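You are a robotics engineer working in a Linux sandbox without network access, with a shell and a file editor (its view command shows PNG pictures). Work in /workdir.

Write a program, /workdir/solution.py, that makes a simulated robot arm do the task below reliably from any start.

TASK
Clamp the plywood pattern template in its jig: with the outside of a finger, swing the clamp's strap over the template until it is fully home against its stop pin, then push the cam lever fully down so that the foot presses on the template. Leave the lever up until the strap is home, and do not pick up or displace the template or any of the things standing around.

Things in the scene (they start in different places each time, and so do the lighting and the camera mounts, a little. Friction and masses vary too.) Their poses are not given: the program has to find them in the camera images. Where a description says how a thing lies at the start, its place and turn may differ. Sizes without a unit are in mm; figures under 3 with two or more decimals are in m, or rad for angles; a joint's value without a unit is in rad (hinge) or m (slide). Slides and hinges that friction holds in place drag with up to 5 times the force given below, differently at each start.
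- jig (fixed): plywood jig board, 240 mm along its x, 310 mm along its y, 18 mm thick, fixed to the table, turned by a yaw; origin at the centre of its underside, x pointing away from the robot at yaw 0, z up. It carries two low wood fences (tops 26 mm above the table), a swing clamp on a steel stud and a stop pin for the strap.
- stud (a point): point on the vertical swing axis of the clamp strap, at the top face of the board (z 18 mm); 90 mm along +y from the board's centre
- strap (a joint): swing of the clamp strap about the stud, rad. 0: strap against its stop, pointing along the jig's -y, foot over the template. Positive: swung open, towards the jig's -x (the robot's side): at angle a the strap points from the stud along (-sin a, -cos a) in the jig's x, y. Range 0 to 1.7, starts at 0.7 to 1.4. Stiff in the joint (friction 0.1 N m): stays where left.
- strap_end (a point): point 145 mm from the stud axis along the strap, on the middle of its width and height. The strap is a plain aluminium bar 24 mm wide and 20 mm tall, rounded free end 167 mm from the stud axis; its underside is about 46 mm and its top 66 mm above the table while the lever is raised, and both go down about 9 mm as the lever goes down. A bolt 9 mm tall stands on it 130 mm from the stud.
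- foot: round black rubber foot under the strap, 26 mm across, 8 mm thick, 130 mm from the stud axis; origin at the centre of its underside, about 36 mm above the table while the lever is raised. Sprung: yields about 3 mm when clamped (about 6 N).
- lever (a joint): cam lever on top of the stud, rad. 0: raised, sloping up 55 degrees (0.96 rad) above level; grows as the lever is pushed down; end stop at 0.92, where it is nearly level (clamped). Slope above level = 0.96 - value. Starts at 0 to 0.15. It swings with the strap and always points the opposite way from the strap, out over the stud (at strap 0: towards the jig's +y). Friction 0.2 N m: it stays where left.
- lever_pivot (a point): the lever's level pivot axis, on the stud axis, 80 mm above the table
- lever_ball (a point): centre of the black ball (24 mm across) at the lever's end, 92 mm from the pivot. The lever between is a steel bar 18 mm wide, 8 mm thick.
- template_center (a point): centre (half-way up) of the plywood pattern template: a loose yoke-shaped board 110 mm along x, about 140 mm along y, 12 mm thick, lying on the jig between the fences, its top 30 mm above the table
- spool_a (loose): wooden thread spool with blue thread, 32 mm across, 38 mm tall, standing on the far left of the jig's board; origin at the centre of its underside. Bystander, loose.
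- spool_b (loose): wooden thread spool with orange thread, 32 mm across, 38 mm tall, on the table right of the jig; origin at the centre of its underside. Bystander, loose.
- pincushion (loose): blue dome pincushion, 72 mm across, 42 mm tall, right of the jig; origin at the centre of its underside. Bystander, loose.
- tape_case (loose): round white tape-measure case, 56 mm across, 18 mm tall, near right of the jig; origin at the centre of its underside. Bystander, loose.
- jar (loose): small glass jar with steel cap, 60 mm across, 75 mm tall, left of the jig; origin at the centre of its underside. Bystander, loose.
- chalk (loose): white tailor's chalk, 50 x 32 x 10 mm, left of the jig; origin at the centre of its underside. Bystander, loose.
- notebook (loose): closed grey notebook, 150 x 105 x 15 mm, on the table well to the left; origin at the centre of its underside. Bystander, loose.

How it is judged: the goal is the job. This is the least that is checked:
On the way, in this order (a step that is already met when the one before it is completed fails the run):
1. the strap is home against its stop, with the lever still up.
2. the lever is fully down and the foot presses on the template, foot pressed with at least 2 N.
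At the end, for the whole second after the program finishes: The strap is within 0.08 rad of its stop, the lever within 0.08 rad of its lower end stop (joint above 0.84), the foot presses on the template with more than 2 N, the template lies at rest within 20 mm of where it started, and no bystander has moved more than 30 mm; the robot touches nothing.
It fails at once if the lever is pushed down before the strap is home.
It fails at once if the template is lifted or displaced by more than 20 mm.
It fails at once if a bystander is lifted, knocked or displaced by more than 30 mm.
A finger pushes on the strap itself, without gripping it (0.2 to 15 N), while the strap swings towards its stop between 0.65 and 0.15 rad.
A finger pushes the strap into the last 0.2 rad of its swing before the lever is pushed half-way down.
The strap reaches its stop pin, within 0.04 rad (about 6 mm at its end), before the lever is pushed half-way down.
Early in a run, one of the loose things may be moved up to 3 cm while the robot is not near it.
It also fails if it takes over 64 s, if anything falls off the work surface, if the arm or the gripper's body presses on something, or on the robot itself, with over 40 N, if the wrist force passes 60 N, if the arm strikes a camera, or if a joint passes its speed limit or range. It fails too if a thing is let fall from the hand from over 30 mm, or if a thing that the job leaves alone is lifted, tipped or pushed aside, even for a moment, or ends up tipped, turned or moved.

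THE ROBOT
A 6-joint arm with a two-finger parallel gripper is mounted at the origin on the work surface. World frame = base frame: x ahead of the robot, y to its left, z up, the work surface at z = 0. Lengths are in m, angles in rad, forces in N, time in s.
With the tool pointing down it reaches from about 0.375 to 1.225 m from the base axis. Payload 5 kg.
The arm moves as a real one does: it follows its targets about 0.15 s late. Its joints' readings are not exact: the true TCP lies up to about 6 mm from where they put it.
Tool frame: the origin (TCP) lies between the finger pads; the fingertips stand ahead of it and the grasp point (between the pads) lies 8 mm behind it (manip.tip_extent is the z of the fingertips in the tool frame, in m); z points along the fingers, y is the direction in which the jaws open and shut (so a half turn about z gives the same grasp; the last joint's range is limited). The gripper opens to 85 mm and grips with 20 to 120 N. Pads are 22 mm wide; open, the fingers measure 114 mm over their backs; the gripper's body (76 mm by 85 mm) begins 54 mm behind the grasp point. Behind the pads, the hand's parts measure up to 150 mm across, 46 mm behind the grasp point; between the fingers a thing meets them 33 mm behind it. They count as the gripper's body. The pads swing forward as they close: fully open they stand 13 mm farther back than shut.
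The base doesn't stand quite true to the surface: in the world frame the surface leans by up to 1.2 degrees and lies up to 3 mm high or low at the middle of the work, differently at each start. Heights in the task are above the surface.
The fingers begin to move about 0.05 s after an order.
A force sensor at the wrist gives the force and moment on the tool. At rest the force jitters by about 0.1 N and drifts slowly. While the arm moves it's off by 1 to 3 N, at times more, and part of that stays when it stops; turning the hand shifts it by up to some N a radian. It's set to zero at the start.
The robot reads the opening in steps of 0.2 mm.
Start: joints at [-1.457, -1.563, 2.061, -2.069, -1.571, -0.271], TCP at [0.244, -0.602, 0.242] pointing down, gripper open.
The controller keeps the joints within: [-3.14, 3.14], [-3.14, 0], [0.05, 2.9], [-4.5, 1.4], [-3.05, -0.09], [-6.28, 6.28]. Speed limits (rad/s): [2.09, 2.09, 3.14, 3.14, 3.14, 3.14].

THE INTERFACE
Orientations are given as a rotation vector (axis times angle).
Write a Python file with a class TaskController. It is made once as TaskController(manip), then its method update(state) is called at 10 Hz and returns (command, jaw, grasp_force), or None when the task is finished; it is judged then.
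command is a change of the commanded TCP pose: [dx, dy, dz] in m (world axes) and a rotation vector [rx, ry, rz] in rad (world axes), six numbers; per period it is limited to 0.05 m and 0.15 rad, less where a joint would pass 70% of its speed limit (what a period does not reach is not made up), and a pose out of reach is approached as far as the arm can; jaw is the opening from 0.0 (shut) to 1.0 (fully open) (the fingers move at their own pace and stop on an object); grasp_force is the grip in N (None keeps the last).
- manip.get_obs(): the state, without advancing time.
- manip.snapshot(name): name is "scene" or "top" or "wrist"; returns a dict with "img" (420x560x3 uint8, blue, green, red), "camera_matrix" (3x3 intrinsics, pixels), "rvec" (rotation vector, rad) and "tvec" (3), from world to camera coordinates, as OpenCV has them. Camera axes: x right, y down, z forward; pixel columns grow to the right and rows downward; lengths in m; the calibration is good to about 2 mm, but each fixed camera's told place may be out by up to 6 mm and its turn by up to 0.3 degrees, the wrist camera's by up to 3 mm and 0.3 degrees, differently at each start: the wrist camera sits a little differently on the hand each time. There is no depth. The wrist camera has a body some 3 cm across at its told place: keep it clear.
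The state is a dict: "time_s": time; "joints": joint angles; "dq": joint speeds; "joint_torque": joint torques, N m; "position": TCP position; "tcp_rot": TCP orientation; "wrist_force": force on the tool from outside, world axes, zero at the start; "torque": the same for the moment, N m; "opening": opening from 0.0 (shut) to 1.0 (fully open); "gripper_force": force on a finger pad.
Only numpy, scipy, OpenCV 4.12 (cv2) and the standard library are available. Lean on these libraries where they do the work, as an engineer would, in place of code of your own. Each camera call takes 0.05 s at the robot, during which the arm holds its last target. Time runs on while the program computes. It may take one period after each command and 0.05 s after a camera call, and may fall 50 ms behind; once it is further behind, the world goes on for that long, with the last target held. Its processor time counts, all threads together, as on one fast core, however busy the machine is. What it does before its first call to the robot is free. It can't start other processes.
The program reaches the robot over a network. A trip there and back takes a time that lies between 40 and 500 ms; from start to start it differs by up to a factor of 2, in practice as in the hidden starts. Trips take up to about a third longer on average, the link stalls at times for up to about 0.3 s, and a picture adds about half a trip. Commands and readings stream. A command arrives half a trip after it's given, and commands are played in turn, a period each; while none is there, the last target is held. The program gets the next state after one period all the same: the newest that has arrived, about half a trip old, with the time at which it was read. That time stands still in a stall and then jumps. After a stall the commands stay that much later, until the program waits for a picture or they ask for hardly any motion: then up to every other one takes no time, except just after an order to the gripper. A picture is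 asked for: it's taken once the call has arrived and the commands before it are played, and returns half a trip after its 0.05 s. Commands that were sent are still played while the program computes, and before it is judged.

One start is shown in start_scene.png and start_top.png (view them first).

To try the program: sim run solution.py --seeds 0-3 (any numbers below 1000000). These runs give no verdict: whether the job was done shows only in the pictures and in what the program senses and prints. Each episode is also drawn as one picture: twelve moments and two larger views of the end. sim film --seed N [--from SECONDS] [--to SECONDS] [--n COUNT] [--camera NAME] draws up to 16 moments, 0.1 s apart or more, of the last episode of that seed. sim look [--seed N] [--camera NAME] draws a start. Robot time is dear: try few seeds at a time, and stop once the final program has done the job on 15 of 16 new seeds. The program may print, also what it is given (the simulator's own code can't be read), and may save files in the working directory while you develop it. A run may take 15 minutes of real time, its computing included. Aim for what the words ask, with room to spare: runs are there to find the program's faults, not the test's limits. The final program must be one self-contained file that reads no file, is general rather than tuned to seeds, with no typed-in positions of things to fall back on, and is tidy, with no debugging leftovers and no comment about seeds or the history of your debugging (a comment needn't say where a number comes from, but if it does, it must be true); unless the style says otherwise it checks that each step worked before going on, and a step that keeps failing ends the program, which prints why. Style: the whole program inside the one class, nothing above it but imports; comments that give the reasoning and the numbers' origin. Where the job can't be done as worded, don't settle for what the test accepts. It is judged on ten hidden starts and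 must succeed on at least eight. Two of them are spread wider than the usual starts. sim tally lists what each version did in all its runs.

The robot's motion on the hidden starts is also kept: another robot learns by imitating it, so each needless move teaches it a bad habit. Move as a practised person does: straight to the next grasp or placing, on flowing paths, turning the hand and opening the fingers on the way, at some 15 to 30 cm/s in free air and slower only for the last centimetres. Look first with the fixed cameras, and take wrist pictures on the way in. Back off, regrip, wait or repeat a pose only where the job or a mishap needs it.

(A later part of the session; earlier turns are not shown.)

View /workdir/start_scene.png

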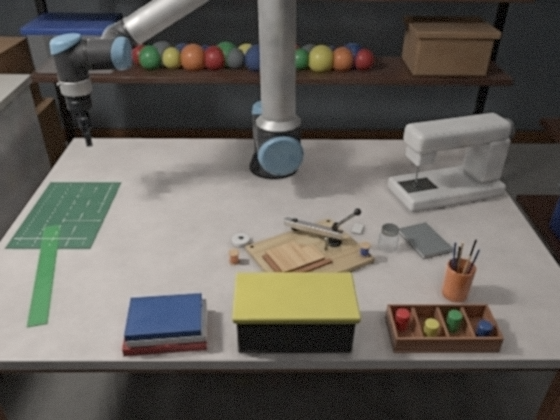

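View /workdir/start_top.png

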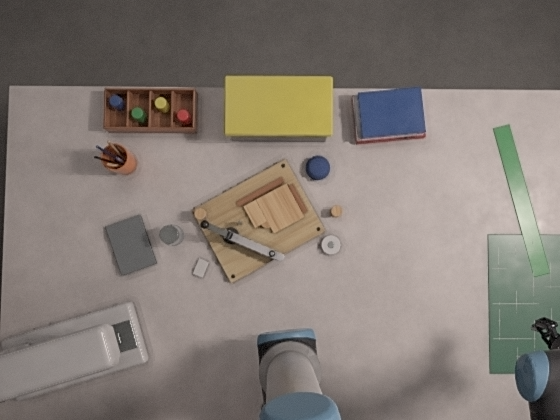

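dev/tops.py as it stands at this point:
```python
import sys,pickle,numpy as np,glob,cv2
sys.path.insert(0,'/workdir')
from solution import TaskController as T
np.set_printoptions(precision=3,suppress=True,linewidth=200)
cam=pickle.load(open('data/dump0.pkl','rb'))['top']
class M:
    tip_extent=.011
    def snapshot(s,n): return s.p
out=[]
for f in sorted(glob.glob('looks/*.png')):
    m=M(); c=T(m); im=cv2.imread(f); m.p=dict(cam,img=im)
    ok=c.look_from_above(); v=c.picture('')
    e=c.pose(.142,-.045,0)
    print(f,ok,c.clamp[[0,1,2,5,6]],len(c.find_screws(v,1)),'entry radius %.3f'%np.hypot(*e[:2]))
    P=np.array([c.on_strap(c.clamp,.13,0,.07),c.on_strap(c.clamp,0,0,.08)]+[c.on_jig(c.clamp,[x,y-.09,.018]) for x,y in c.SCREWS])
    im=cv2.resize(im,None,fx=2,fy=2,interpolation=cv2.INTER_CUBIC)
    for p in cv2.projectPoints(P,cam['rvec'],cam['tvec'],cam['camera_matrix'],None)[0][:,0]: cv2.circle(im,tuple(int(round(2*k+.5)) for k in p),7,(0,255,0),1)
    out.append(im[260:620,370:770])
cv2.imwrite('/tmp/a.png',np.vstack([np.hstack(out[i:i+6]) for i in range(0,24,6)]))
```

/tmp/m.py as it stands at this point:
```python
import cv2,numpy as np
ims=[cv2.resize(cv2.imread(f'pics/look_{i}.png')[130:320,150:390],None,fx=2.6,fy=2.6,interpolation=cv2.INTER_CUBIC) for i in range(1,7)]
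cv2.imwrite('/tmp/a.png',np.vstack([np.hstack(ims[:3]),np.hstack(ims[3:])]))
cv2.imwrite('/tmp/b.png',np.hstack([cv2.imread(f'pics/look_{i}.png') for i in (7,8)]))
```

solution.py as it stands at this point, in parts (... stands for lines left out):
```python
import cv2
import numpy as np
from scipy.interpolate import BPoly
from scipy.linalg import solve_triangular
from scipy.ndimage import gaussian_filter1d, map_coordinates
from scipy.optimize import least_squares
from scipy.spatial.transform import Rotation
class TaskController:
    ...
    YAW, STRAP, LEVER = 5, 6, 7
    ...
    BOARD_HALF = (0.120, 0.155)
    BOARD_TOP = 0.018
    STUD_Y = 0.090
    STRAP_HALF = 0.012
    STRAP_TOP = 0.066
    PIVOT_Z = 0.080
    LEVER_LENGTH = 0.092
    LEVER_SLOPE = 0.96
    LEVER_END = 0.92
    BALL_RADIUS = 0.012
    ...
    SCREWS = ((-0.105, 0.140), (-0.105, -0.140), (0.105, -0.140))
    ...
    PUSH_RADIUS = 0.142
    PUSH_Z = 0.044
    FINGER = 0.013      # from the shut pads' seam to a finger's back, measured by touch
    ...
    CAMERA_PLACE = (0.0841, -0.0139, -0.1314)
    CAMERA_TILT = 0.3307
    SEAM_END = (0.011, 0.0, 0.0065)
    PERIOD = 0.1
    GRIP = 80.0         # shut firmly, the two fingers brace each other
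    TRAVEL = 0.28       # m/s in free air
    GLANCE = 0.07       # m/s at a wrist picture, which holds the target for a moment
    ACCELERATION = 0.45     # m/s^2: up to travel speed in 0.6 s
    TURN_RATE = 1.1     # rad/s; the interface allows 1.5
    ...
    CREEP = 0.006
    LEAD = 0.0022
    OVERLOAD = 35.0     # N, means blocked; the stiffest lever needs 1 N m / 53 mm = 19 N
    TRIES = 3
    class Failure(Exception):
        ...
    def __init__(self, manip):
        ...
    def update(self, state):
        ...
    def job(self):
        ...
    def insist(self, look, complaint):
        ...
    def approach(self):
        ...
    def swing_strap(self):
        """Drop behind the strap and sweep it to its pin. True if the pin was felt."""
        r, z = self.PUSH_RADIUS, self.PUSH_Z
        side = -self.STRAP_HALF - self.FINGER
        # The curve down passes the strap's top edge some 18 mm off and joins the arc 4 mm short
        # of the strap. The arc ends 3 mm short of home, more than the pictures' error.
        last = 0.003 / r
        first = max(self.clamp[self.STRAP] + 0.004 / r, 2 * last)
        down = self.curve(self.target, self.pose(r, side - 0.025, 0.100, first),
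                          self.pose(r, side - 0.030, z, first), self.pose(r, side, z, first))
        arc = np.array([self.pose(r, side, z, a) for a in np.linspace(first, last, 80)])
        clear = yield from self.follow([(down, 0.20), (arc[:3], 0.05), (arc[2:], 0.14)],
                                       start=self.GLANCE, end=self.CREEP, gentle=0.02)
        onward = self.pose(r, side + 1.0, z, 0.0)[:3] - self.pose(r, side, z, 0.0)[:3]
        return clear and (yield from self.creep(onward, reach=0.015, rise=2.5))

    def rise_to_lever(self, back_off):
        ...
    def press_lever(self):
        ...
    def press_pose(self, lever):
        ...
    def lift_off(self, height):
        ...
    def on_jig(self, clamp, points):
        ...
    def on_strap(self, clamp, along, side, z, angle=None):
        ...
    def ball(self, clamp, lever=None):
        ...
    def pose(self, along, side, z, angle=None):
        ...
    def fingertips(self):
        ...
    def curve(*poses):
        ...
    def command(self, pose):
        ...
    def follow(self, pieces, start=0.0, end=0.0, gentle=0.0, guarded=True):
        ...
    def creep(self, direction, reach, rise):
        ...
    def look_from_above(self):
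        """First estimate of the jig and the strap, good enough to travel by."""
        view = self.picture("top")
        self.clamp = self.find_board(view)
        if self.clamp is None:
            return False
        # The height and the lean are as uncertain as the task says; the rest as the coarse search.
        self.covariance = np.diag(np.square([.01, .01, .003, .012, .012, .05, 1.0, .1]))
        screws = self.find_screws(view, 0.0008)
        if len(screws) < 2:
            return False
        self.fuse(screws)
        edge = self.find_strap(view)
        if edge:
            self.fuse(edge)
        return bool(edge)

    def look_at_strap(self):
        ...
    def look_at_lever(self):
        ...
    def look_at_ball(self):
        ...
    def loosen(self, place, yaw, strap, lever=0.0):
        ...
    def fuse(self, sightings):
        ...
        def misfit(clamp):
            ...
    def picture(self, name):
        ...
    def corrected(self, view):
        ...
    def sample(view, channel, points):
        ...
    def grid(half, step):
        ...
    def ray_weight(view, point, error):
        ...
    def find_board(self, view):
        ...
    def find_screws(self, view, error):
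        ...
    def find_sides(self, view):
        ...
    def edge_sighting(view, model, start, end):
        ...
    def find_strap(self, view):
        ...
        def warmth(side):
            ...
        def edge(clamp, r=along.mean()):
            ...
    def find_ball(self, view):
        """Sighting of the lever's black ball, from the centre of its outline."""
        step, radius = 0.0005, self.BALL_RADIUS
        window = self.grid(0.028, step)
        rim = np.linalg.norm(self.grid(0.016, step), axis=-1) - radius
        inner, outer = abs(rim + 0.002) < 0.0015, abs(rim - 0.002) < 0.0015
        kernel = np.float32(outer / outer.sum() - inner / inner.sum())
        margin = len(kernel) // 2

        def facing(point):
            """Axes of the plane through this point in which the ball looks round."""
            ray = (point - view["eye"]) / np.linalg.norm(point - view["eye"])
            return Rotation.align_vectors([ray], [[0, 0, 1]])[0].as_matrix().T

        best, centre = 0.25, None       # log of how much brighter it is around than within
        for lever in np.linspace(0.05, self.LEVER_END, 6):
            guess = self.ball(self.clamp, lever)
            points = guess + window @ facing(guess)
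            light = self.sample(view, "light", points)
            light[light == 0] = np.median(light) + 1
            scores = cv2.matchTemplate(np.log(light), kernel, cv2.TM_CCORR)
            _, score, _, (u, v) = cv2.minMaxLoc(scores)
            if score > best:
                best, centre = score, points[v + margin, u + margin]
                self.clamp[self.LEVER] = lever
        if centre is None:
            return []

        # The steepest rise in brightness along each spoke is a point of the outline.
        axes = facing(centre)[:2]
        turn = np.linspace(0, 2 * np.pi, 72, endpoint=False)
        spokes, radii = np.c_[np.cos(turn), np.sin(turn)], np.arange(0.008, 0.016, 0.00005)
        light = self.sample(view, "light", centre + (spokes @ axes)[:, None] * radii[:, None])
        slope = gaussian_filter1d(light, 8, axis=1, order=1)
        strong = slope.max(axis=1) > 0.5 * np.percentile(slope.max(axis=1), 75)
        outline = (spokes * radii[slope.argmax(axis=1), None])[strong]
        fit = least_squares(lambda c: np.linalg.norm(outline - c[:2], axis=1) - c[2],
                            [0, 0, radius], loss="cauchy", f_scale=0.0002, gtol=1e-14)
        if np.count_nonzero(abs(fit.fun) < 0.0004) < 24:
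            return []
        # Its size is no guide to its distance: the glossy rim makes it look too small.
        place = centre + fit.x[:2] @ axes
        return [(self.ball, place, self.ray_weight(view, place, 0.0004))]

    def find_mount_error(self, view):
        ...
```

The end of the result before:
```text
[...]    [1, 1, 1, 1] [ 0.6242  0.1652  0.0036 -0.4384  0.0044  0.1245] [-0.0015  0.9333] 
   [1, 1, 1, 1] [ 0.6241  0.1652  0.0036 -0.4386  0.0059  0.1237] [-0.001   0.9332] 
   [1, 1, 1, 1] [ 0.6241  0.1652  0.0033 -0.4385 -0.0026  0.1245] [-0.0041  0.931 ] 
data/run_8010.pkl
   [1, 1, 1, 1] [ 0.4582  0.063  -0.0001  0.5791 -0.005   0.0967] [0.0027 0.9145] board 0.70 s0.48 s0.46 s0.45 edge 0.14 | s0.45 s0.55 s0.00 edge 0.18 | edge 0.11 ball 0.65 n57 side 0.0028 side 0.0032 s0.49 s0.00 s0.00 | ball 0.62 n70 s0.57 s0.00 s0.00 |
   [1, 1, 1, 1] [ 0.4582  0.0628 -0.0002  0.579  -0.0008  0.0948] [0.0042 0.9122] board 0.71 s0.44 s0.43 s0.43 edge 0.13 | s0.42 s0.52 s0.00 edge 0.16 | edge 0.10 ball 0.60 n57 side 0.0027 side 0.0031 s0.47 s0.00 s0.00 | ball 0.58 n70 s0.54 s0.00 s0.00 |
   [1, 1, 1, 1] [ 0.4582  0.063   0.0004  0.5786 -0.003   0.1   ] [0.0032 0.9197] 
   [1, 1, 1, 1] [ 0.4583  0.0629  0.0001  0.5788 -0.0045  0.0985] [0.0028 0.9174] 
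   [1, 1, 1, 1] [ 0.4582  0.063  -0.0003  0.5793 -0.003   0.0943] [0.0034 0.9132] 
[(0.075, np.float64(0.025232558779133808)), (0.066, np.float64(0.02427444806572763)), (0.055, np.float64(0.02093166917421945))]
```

```bash
cd /workdir; python3 - <<'E'
s=open('solution.py').read()
def rep(a,b):
    global s
    assert s.count(a)==1,a
    s=s.replace(a,b)
rep('''        screws = self.find_screws(view, 0.0008)
        if len(screws) < 2:
            return False
        self.fuse(screws)
''','''        # Glare can hide screws; the board's outline alone is enough at this stage.
        self.fuse(self.find_screws(view, 0.0008))
''')
rep("< 0.0004) < 24:","< 0.0004) < len(spokes) / 4:")
rep("some 18 mm off","some 24 mm off")
open('solution.py','w').write(s)
E
python3 dev/tops.py | grep -c True
cat solution.py dev/tail.py > dev/faulty.py; cat >> dev/faulty.py <<'E'
_L=TaskController
class TaskController(_L):
    n=0; k=0
    def swing_strap(s):
        s.n+=1
        if s.n==1: s.FINGER=0.035
        r=yield from super().swing_strap(); s.FINGER=0.013
        return r or s.n==1
    def press_lever(s):
        s.k+=1
        if s.k==1: s.LEVER_END=0.55
        r=yield from super().press_lever(); s.LEVER_END=0.92
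        return r
E
sim run dev/faulty.py --seeds 7
```

```text
24
seed 7: ran (27.65 s)
  peaks (forces smoothed over 0.04 s; joint_speed as a share of its limit): {'wrist_N': 15.58, 'joint_speed': 0.34}
  printed:
    0.0 look_from_above [ 0.6063  0.1443  0.0017 -0.0058 -0.0044  0.0317  0.958   0.    ]
    3.4 look_at_strap [ 0.6084  0.1506  0.0045 -0.0068 -0.0023  0.0399  0.943   0.    ]
    creep False arm at 15.1 mm, 3.3 s F 2.7
    10.9 look_at_lever [ 0.6088  0.1497  0.0082  0.0086 -0.0095  0.0384  0.0487 -0.0092]
    creep True arm at 2.3 mm, 1.1 s F 6.4
    15.4 look_at_lever [ 0.6088  0.1495  0.0086  0.0094 -0.01    0.0375 -0.0036 -0.0051]
    Strap home: seen at -0.004 rad, with the lever at -0.01 rad.
    creep False arm at 12.4 mm, 2.7 s F 2.0
    21.6 look_at_ball [ 0.609   0.1496  0.0085  0.009  -0.0101  0.0373 -0.0005  0.6255]
    creep True arm at 5.0 mm, 1.7 s F 8.3
    26.0 look_at_ball [ 0.609   0.1498  0.0082  0.0084 -0.0102  0.0374  0.0027  0.9103]
    Clamped: lever seen at 0.91 rad, strap at 0.003 rad.
    /workdir/data/run_375016.pkl
seed 7 drawn, picture: /workdir/pics/film_9_7.png
1 run
```

View /workdir/pics/film_9_7.png

```bash
cd /workdir; sed -n 1,275p solution.py
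```

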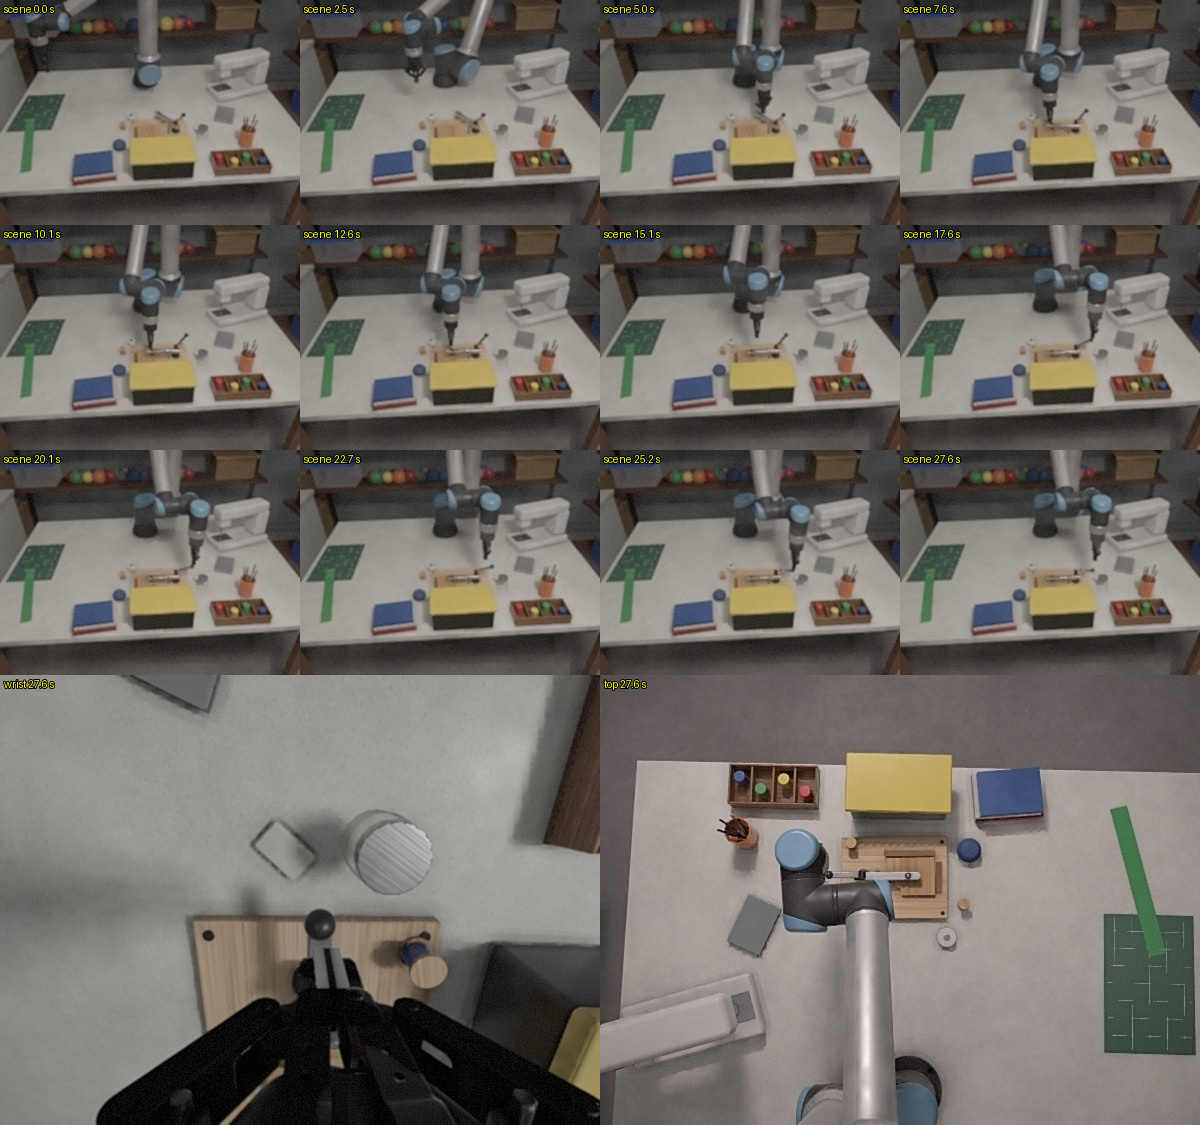

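```text
import cv2
import numpy as np
from scipy.interpolate import BPoly
from scipy.linalg import solve_triangular
from scipy.ndimage import gaussian_filter1d, map_coordinates
from scipy.optimize import least_squares
from scipy.spatial.transform import Rotation


class TaskController:
    """Swings the clamp's strap home and presses its cam lever down, with shut fingers.

    The top camera finds the jig, and a wrist picture on the way in refines it. The back of a
    finger sweeps the strap to its pin. A second wrist picture, on the way to the lever, checks
    the strap and finds the ball, which the fingertips then press down its arc. Both strokes end
    by feel, because both stops are too stiff to be met by position alone.

    The clamp is described by one vector, `clamp`, with a covariance: the stud's foot on the
    table (x, y, z), the table's lean (about x, y), the jig's yaw, the strap's angle and the
    lever's angle. A hand pose is the fingertips' (x, y, z) and the heading of the tool's x axis.
    """

    YAW, STRAP, LEVER = 5, 6, 7

    # Sizes from the task description (m, rad); heights are above the table.
    BOARD_HALF = (0.120, 0.155)
    BOARD_TOP = 0.018
    STUD_Y = 0.090
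    STRAP_HALF = 0.012
    STRAP_TOP = 0.066
    PIVOT_Z = 0.080
    LEVER_LENGTH = 0.092
    LEVER_SLOPE = 0.96
    LEVER_END = 0.92
    BALL_RADIUS = 0.012
    # The board's corner screws in the jig's frame, measured in the pictures. The far left one
    # is left out because a spool stands in front of it.
    SCREWS = ((-0.105, 0.140), (-0.105, -0.140), (0.105, -0.140))

    # The finger pushes on the last straight part of the strap, where the least force is needed,
    # with its tip just under the strap's underside (46 mm) and 14 mm clear of the template.
    PUSH_RADIUS = 0.142
    PUSH_Z = 0.044
    FINGER = 0.013      # from the shut pads' seam to a finger's back, measured by touch

    # In the tool frame: the wrist camera's told place and tilt, from its calibration, and where
    # the pads' seam is seen to end on average.
    CAMERA_PLACE = (0.0841, -0.0139, -0.1314)
    CAMERA_TILT = 0.3307
    SEAM_END = (0.011, 0.0, 0.0065)

    PERIOD = 0.1
    GRIP = 80.0         # shut firmly, the two fingers brace each other
    TRAVEL = 0.28       # m/s in free air
    GLANCE = 0.07       # m/s at a wrist picture, which holds the target for a moment
    ACCELERATION = 0.45     # m/s^2: up to travel speed in 0.6 s
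    TURN_RATE = 1.1     # rad/s; the interface allows 1.5
    # The stops measure 4 to 7 N per mm and the force is seen some 0.4 s late. Creeping onto them
    # with the target at most LEAD ahead of the arm keeps the peak near 15 N.
    CREEP = 0.006
    LEAD = 0.0022
    OVERLOAD = 35.0     # N, means blocked; the stiffest lever needs 1 N m / 53 mm = 19 N
    TRIES = 3

    class Failure(Exception):
        """A step that cannot be completed; the message says why."""

    def __init__(self, manip):
        self.manip = manip
        self.state = None
        self.target = None
        self.clamp = None
        self.covariance = None
        self.mount_error = np.zeros(3)
        self.script = self.job()

    def update(self, state):
        self.state = state
        try:
            return next(self.script, None)
        except self.Failure as failure:
            print(f"Stopped: {failure}.")
            return None

    # ------------------------------------------------------------------ the job

    def job(self):
        tool = Rotation.from_rotvec(self.state["tcp_rot"]).as_matrix()
        self.target = np.r_[self.fingertips(), np.arctan2(tool[1, 0], tool[0, 0])]
        self.insist(self.look_from_above, "the top camera does not show the jig and its strap")
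        yield from self.approach()
        self.insist(self.look_at_strap, "the wrist camera does not show the jig and its strap")

        for _ in range(self.TRIES):
            felt = yield from self.swing_strap()
            yield from self.rise_to_lever(back_off=0.020)
            self.insist(self.look_at_lever, "the wrist camera does not show the strap and lever")
            # The pin must be felt and the strap seen there, inside the task's 0.04 rad.
            if felt and self.clamp[self.STRAP] < 0.03:
                break
        else:
            raise self.Failure("the strap does not go home against its pin")
        print(f"Strap home: seen at {self.clamp[self.STRAP]:.3f} rad, "
              f"with the lever at {self.clamp[self.LEVER]:.2f} rad.")

        for _ in range(self.TRIES):
            felt = yield from self.press_lever()
            if felt:
                # From this height the wrist camera sees the ball just past the fingertips.
                yield from self.lift_off(0.055)
            else:
                # The finger may have slid off a lever that is still up: clear it and look again.
                yield from self.lift_off(max(0.180 - self.target[2], 0.010))
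                yield from self.rise_to_lever(back_off=0.0)
            self.insist(self.look_at_ball, "the wrist camera does not show the lever's ball")
            if self.clamp[self.STRAP] > 0.07:
                raise self.Failure("the strap has swung off its pin under the lever's press")
            # The task's limit; the stop that was felt is the finer evidence.
            if felt and self.clamp[self.LEVER] > 0.84:
                break
        else:
            raise self.Failure("the lever does not go down to its end stop")
        print(f"Clamped: lever seen at {self.clamp[self.LEVER]:.2f} rad, "
              f"strap at {self.clamp[self.STRAP]:.3f} rad.")

    def insist(self, look, complaint):
        """Take further pictures if one shows nothing, and give up if none does."""
        if not any(look() for _ in range(self.TRIES)):
            raise self.Failure(complaint)

    def approach(self):
        """Travel to above the strap's open side, shutting the fingers and turning on the way."""
        # From here the wrist camera sees the whole strap and both near screws.
        view = self.pose(self.PUSH_RADIUS, -0.035, 0.160)
        bend = view + 0.2 * (self.target - view)
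        bend[2:] = self.target[2], view[3]
        yield from self.follow([(self.curve(self.target, bend, view), self.TRAVEL)],
                               end=self.GLANCE)

    def swing_strap(self):
        """Drop behind the strap and sweep it to its pin. True if the pin was felt."""
        r, z = self.PUSH_RADIUS, self.PUSH_Z
        side = -self.STRAP_HALF - self.FINGER
        # The curve down passes the strap's top edge some 24 mm off and joins the arc 4 mm short
        # of the strap. The arc ends 3 mm short of home, more than the pictures' error.
        last = 0.003 / r
        first = max(self.clamp[self.STRAP] + 0.004 / r, 2 * last)
        down = self.curve(self.target, self.pose(r, side - 0.025, 0.100, first),
                          self.pose(r, side - 0.030, z, first), self.pose(r, side, z, first))
        arc = np.array([self.pose(r, side, z, a) for a in np.linspace(first, last, 80)])
        clear = yield from self.follow([(down, 0.20), (arc[:3], 0.05), (arc[2:], 0.14)],
                                       start=self.GLANCE, end=self.CREEP, gentle=0.02)
        onward = self.pose(r, side + 1.0, z, 0.0)[:3] - self.pose(r, side, z, 0.0)[:3]
        return clear and (yield from self.creep(onward, reach=0.015, rise=2.5))

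    def rise_to_lever(self, back_off):
        """Arch up to a view of the lever, first leaving sideways so as not to drag the strap."""
        heading = self.target[3]
        away = self.target + [-back_off * np.sin(heading), back_off * np.cos(heading), 0.005, 0.0]
        view = self.pose(0.005, -0.005, 0.190, 0.0)     # 23 mm above the raised ball's top
        high = self.target + 0.2 * (view - self.target)
        high[2] = view[2]
        yield from self.follow([(self.curve(self.target, away, high, view), self.TRAVEL)],
                               end=self.GLANCE, guarded=False)

    def press_lever(self):
        """Come down on the ball and take it along its arc. True if the end stop was felt."""
        # The arc starts 3 mm over the ball and ends 4 mm short of the stop, as heights are
        # known less well than places.
        last = self.LEVER_END - 0.004 / self.LEVER_LENGTH
        first = min(self.clamp[self.LEVER] - 0.06, last - 0.06)
        arc = np.array([self.press_pose(a) for a in np.linspace(first, last, 80)])
        # Join the arc along its own direction, from well above the ball.
        tangent = (arc[1] - arc[0]) / np.linalg.norm(arc[1] - arc[0])
        down = self.curve(self.target, arc[0] - 0.02 * tangent, arc[0])
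        clear = yield from self.follow([(down, 0.15), (arc[:8], 0.045), (arc[7:], 0.09)],
                                       start=self.GLANCE, end=self.CREEP, gentle=0.02)
        onward = (arc[-1] - arc[-2])[:3]
        return clear and (yield from self.creep(onward / np.linalg.norm(onward),
                                                reach=0.012, rise=3.5))

    def press_pose(self, lever):
        """Hand pose with the flat fingertips on top of the ball at this lever angle.

        A grippy fingertip that only followed the ball's centre would rub backwards on the
        turning ball and could lock the steep lever. So it rolls with the ball, which moves the
        contact 11 mm along the 22 mm wide tip, and it runs 6 % ahead, so that friction helps.
        """
        slope = self.LEVER_SLOPE - lever
        out = self.LEVER_LENGTH * np.cos(slope)
        roll = self.BALL_RADIUS * (lever - self.LEVER_END) + 0.06 * (out - self.LEVER_LENGTH)
        height = self.PIVOT_Z + self.LEVER_LENGTH * np.sin(slope) + self.BALL_RADIUS
        # Ending 5 mm past the ball's top keeps the rolling contact within the tip. Drifting 1 mm
        # sideways over the stroke holds the strap to its pin.
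        return self.pose(-(out + roll + 0.005), -0.001 * lever, height)

    def lift_off(self, height):
        """Rise straight up, which draws the lever neither way."""
        above = self.target + [0.0, 0.0, height, 0.0]
        yield from self.follow([(self.curve(self.target, above), 0.20)], guarded=False)

    # ------------------------------------------------------------------ geometry

    def on_jig(self, clamp, points):
        """World place of points given along the jig's axes from the stud's foot."""
        turn = Rotation.from_euler("zxy", clamp[[self.YAW, 3, 4]])
        return clamp[:3] + np.asarray(points, float) @ turn.as_matrix().T

    def on_strap(self, clamp, along, side, z, angle=None):
        """World place of points `along` the strap and to its `side` (positive towards the pin)."""
        a = clamp[self.STRAP] if angle is None else angle
        x, y = side * np.cos(a) - along * np.sin(a), -side * np.sin(a) - along * np.cos(a)
        return self.on_jig(clamp, np.stack(np.broadcast_arrays(x, y, z), axis=-1))

    def ball(self, clamp, lever=None):
        slope = self.LEVER_SLOPE - (clamp[self.LEVER] if lever is None else lever)
        return self.on_strap(clamp, -self.LEVER_LENGTH * np.cos(slope), 0.0,
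                             self.PIVOT_Z + self.LEVER_LENGTH * np.sin(slope))

    def pose(self, along, side, z, angle=None):
        """Hand pose with a finger's back square to the strap and the camera towards the lever."""
        a = self.clamp[self.STRAP] if angle is None else angle
        return np.r_[self.on_strap(self.clamp, along, side, z, a),
                     self.clamp[self.YAW] - a + np.pi / 2]

    def fingertips(self):
        return self.state["position"] - [0.0, 0.0, self.manip.tip_extent]

    # ------------------------------------------------------------------ motion

    @staticmethod
    def curve(*poses):
        """Bezier curve with these control poses."""
        return BPoly(np.array(poses)[:, None, :], [0, 1])(np.linspace(0, 1, 80))

    def command(self, pose):
        step = pose - self.target
        self.target = pose
        return np.r_[step[:3], 0.0, 0.0, step[3]], 0.0, self.GRIP

    def follow(self, pieces, start=0.0, end=0.0, gentle=0.0, guarded=True):
        """Run through joined (poses, top speed) pieces without stopping. False if blocked.

        Over the last `gentle` metres the speed falls in step with the distance left, which
        lets the lagging arm catch up before a stop.
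        """
        path = np.vstack([pieces[0][0][:1]] + [poses[1:] for poses, _ in pieces])
        speed = np.concatenate([[start]] + [np.full(len(p) - 1, top) for p, top in pieces])
        steps = np.diff(path, axis=0)
        length = np.linalg.norm(steps[:, :3], axis=1) + 1e-9
        done = np.r_[0.0, np.cumsum(length)]
        left = done[-1] - done
        speed[1:] = np.minimum(speed[1:], self.TURN_RATE * length / (abs(steps[:, 3]) + 1e-9))
        speed[-1] = end
        if gentle:
            speed = np.minimum(speed, end + 0.08 * left / gentle)
        # Limit the acceleration: no point may be faster than any other point's limit allows.
        reachable = speed ** 2 + 2 * self.ACCELERATION * abs(done[:, None] - done)
        speed = np.sqrt(reachable.min(axis=1))
        time = np.r_[0.0, np.cumsum(2 * length / (speed[:-1] + speed[1:]))]

        for t in np.linspace(0, time[-1], int(np.ceil(time[-1] / self.PERIOD)) + 1)[1:]:
            if guarded and np.linalg.norm(self.state["wrist_force"]) > self.OVERLOAD:
                return False
            yield self.command(np.array([np.interp(t, time, column) for column in path.T]))
        return True

    def creep(self, direction, reach, rise):
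        """Edge on until the force against the hand has risen by `rise`. False if it never does.

        The rise is counted from the drag over the last stretch, which takes out the joint's
        friction and the sensor's offset. The target stays close to the last reading, so that
        a stall of the link cannot pile up motion against the stop.
        """
        origin, advance, drag = self.target, 0.0, []
```

```bash
cd /workdir; md5sum solution.py; sim run solution.py --seeds 2000-2003; sim run solution.py --seeds 2004-2007
```

```text
b0cf46ba4ebb8a8c3ddef308868aa62b  solution.py
seed 2000: ran (14.07 s)
  peaks (forces smoothed over 0.04 s; joint_speed as a share of its limit): {'wrist_N': 13.2, 'joint_speed': 0.31}
  printed:
    Strap home: seen at -0.000 rad, with the lever at 0.01 rad.
    Clamped: lever seen at 0.90 rad, strap at 0.003 rad.
seed 2001: ran (14.25 s)
  peaks (forces smoothed over 0.04 s; joint_speed as a share of its limit): {'wrist_N': 14.25, 'joint_speed': 0.3}
  printed:
    Strap home: seen at -0.012 rad, with the lever at 0.12 rad.
    Clamped: lever seen at 0.93 rad, strap at -0.006 rad.
seed 2002: ran (14.61 s)
  peaks (forces smoothed over 0.04 s; joint_speed as a share of its limit): {'wrist_N': 14.17, 'joint_speed': 0.34}
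  printed:
    Strap home: seen at 0.004 rad, with the lever at 0.03 rad.
    Clamped: lever seen at 0.93 rad, strap at 0.002 rad.
seed 2003: ran (13.83 s)
  peaks (forces smoothed over 0.04 s; joint_speed as a share of its limit): {'wrist_N': 14.74, 'joint_speed': 0.34}
  printed:
    Strap home: seen at -0.012 rad, with the lever at 0.04 rad.
    Clamped: lever seen at 0.92 rad, strap at -0.001 rad.
seed 2000 drawn, picture: /workdir/pics/film_13_2000.png
seed 2001 drawn, picture: /workdir/pics/film_13_2001.png
seed 2002 drawn, picture: /workdir/pics/film_13_2002.png
seed 2003 drawn, picture: /workdir/pics/film_13_2003.png
4 run
seed 2004: ran (13.33 s)
  peaks (forces smoothed over 0.04 s; joint_speed as a share of its limit): {'wrist_N': 12.08, 'joint_speed': 0.28}
  printed:
    Strap home: seen at -0.016 rad, with the lever at 0.04 rad.
    Clamped: lever seen at 0.91 rad, strap at 0.000 rad.
seed 2005: ran (13.76 s)
  peaks (forces smoothed over 0.04 s; joint_speed as a share of its limit): {'wrist_N': 13.49, 'joint_speed': 0.35}
  printed:
    Strap home: seen at 0.002 rad, with the lever at 0.01 rad.
    Clamped: lever seen at 0.89 rad, strap at 0.004 rad.
seed 2006: ran (14.71 s)
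  peaks (forces smoothed over 0.04 s; joint_speed as a share of its limit): {'wrist_N': 13.41, 'joint_speed': 0.38}
  printed:
    Strap home: seen at 0.004 rad, with the lever at 0.06 rad.
    Clamped: lever seen at 0.93 rad, strap at 0.005 rad.
seed 2007: ran (12.97 s)
  peaks (forces smoothed over 0.04 s; joint_speed as a share of its limit): {'wrist_N': 10.95, 'joint_speed': 0.37}
  printed:
    Strap home: seen at 0.002 rad, with the lever at -0.02 rad.
    Clamped: lever seen at 0.88 rad, strap at 0.007 rad.
seed 2004 drawn, picture: /workdir/pics/film_17_2004.png
seed 2005 drawn, picture: /workdir/pics/film_17_2005.png
seed 2006 drawn, picture: /workdir/pics/film_17_2006.png
seed 2007 drawn, picture: /workdir/pics/film_17_2007.png
4 run
```

```bash
cd /workdir; sim film --seed 2007 --from 3.2 --to 12.9 --n 16 --camera wrist
```

View /workdir/pics/film_17_2007.png

```text
picture: /workdir/pics/part_0_2007.png
```

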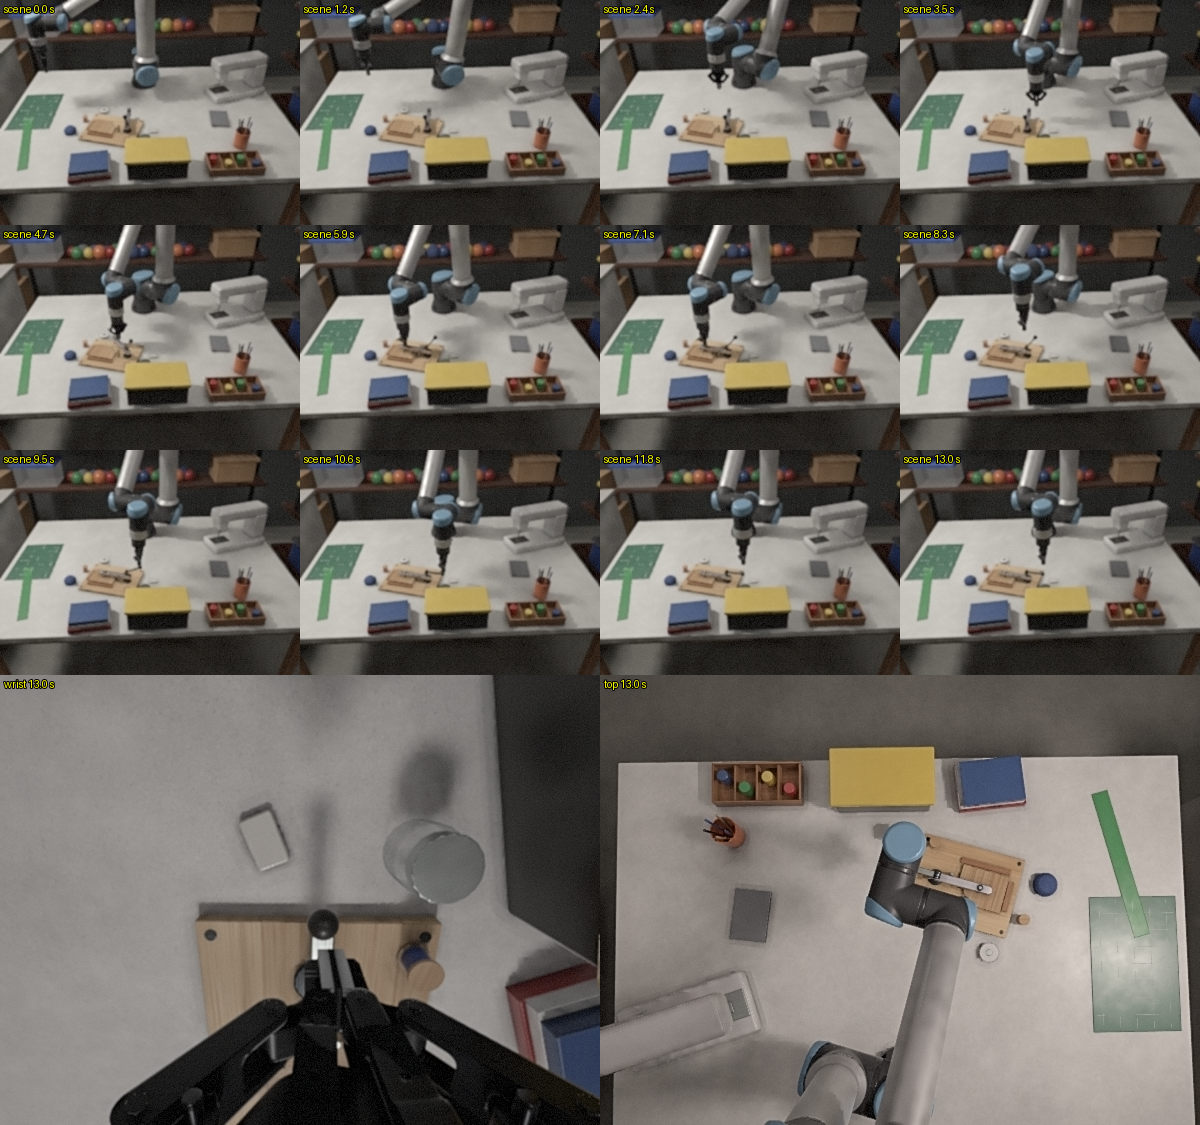

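View /workdir/pics/part_0_2007.png

```bash
cd /workdir; sim run solution.py --seeds 2008-2011; sim run solution.py --seeds 2012-2015
```

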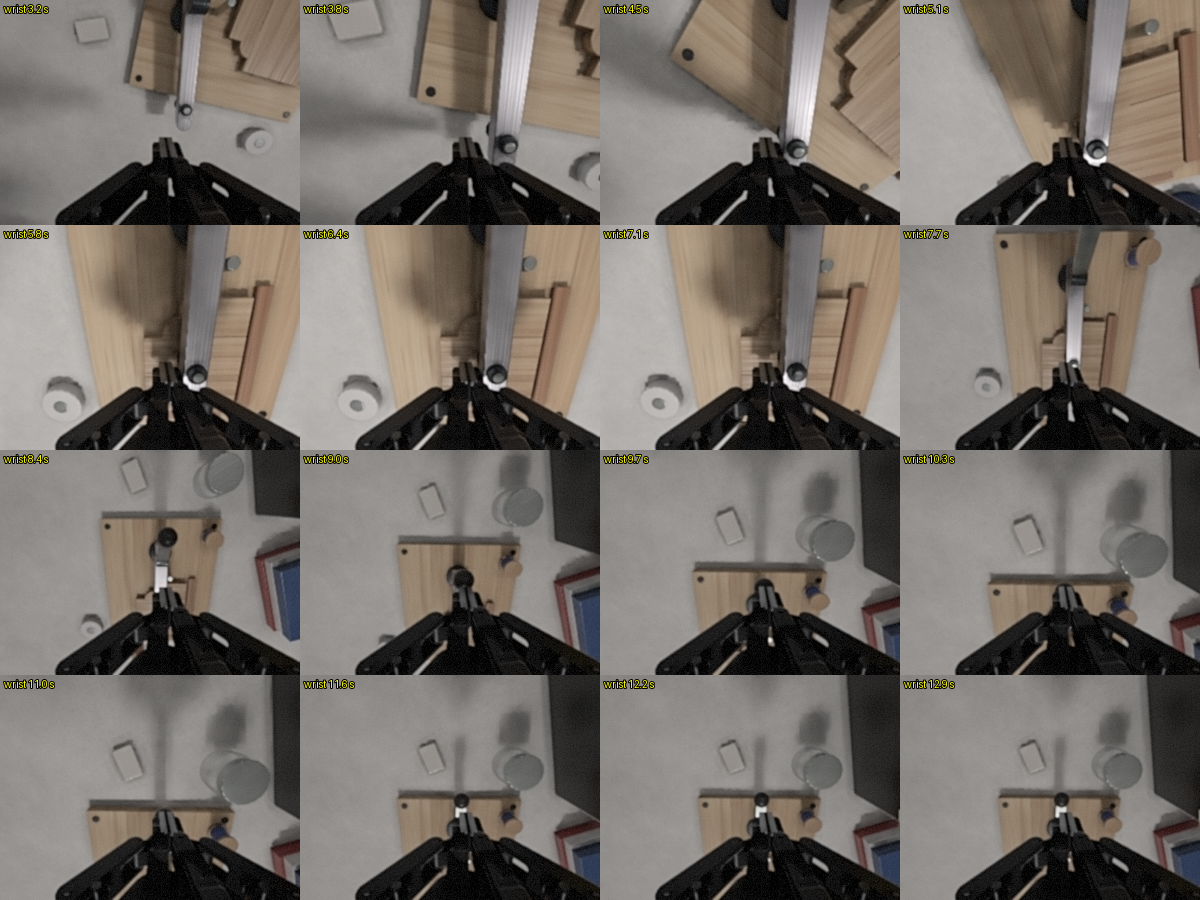

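```text
seed 2008: ran (15.03 s)
  peaks (forces smoothed over 0.04 s; joint_speed as a share of its limit): {'wrist_N': 15.34, 'joint_speed': 0.37}
  printed:
    Strap home: seen at -0.001 rad, with the lever at 0.13 rad.
    Clamped: lever seen at 0.91 rad, strap at -0.002 rad.
seed 2009: ran (13.73 s)
  peaks (forces smoothed over 0.04 s; joint_speed as a share of its limit): {'wrist_N': 13.75, 'joint_speed': 0.36}
  printed:
    Strap home: seen at -0.013 rad, with the lever at 0.06 rad.
    Clamped: lever seen at 0.90 rad, strap at -0.002 rad.
seed 2010: ran (14.53 s)
  peaks (forces smoothed over 0.04 s; joint_speed as a share of its limit): {'wrist_N': 13.28, 'joint_speed': 0.38}
  printed:
    Strap home: seen at 0.002 rad, with the lever at 0.09 rad.
    Clamped: lever seen at 0.92 rad, strap at 0.003 rad.
seed 2011: ran (14.17 s)
  peaks (forces smoothed over 0.04 s; joint_speed as a share of its limit): {'wrist_N': 11.94, 'joint_speed': 0.37}
  printed:
    Strap home: seen at -0.016 rad, with the lever at 0.03 rad.
    Clamped: lever seen at 0.88 rad, strap at -0.007 rad.
seed 2008 drawn, picture: /workdir/pics/film_21_2008.png
seed 2009 drawn, picture: /workdir/pics/film_21_2009.png
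seed 2010 drawn, picture: /workdir/pics/film_21_2010.png
seed 2011 drawn, picture: /workdir/pics/film_21_2011.png
4 run
seed 2012: ran (13.77 s)
  peaks (forces smoothed over 0.04 s; joint_speed as a share of its limit): {'wrist_N': 12.37, 'joint_speed': 0.29}
  printed:
    Strap home: seen at 0.010 rad, with the lever at 0.06 rad.
    Clamped: lever seen at 0.94 rad, strap at 0.004 rad.
seed 2013: ran (13.62 s)
  peaks (forces smoothed over 0.04 s; joint_speed as a share of its limit): {'wrist_N': 15.79, 'joint_speed': 0.32}
  printed:
    Strap home: seen at -0.009 rad, with the lever at 0.04 rad.
    Clamped: lever seen at 0.90 rad, strap at 0.005 rad.
seed 2014: ran (14.19 s)
  peaks (forces smoothed over 0.04 s; joint_speed as a share of its limit): {'wrist_N': 13.46, 'joint_speed': 0.31}
  printed:
    Strap home: seen at -0.011 rad, with the lever at 0.10 rad.
    Clamped: lever seen at 0.92 rad, strap at -0.000 rad.
seed 2015: ran (14.6 s)
  peaks (forces smoothed over 0.04 s; joint_speed as a share of its limit): {'wrist_N': 15.16, 'joint_speed': 0.32}
  printed:
    Strap home: seen at -0.005 rad, with the lever at 0.13 rad.
    Clamped: lever seen at 0.94 rad, strap at -0.002 rad.
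seed 2012 drawn, picture: /workdir/pics/film_25_2012.png
seed 2013 drawn, picture: /workdir/pics/film_25_2013.png
seed 2014 drawn, picture: /workdir/pics/film_25_2014.png
seed 2015 drawn, picture: /workdir/pics/film_25_2015.png
4 run
```

```bash
cd /workdir; python3 - <<'E'
import cv2,glob,numpy as np
t=[]
for s in range(2000,2016):
    im=cv2.imread(glob.glob(f'pics/film_*_{s}.png')[0])
    a=np.hstack([im[800:1050,150:510],im[790:1040,750:1070]]); cv2.putText(a,str(s),(5,18),0,.6,(0,255,255),2); t.append(a)
t+= [np.zeros_like(a)]*2
cv2.imwrite('/tmp/a.png',np.vstack([np.hstack(t[i:i+3]) for i in range(0,18,3)]))
E
md5sum solution.py; sim tally; grep -n "print\|seed\|open(" solution.py
```

View /tmp/a.png

```text
b0cf46ba4ebb8a8c3ddef308868aa62b  solution.py
version 1, dev/dump.py: 1 runs, on seeds 0; peak wrist force 0 N, highest fall 0 mm, largest shift of a thing to be left alone 0 mm
version 2, dev/probe.py: 1 runs, on seeds 0; peak wrist force 25 N, highest fall 0 mm, largest shift of a thing to be left alone 0 mm
version 3, dev/logged.py: 2 runs, on seeds 0-1; peak wrist force 14 N, highest fall 0 mm, largest shift of a thing to be left alone 0 mm
version 4, dev/logged.py: 4 runs, on seeds 102-103,112,123; peak wrist force 15 N, highest fall 0 mm, largest shift of a thing to be left alone 0 mm
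version 5, dev/faulty.py: 1 runs, on seeds 7; peak wrist force 16 N, highest fall 0 mm, largest shift of a thing to be left alone 0 mm
version 6, solution.py as it stands: 16 runs, on seeds 2000-2015; peak wrist force 16 N, highest fall 0 mm, largest shift of a thing to be left alone 0 mm
82:            print(f"Stopped: {failure}.")
103:        print(f"Strap home: seen at {self.clamp[self.STRAP]:.3f} rad, "
123:        print(f"Clamped: lever seen at {self.clamp[self.LEVER]:.2f} rad, "
```

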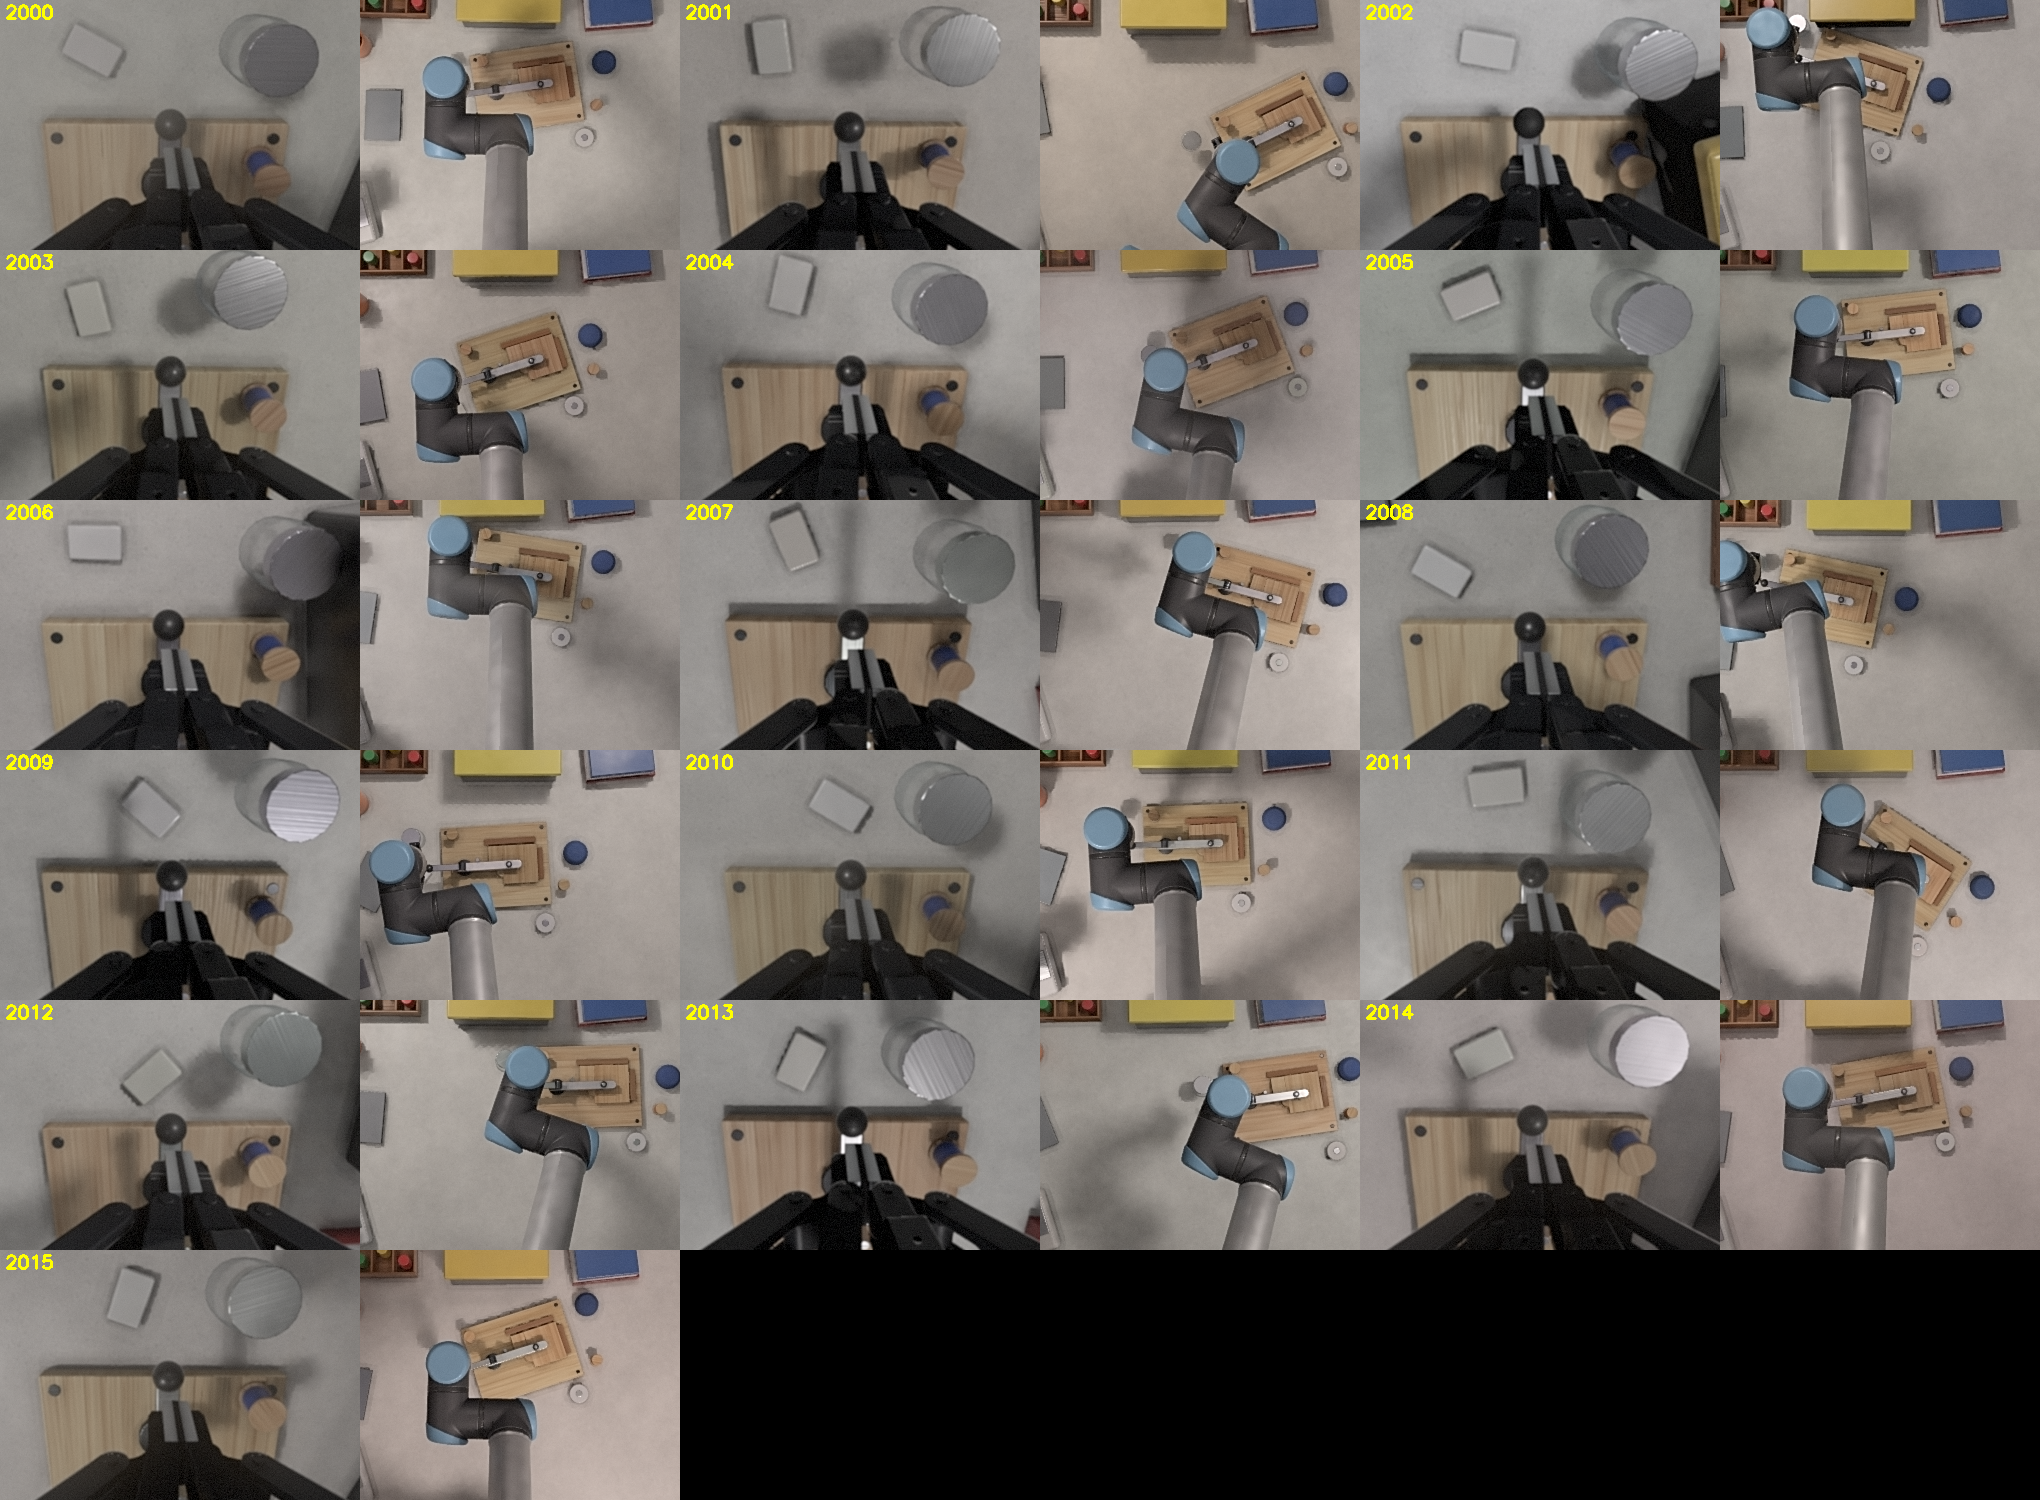

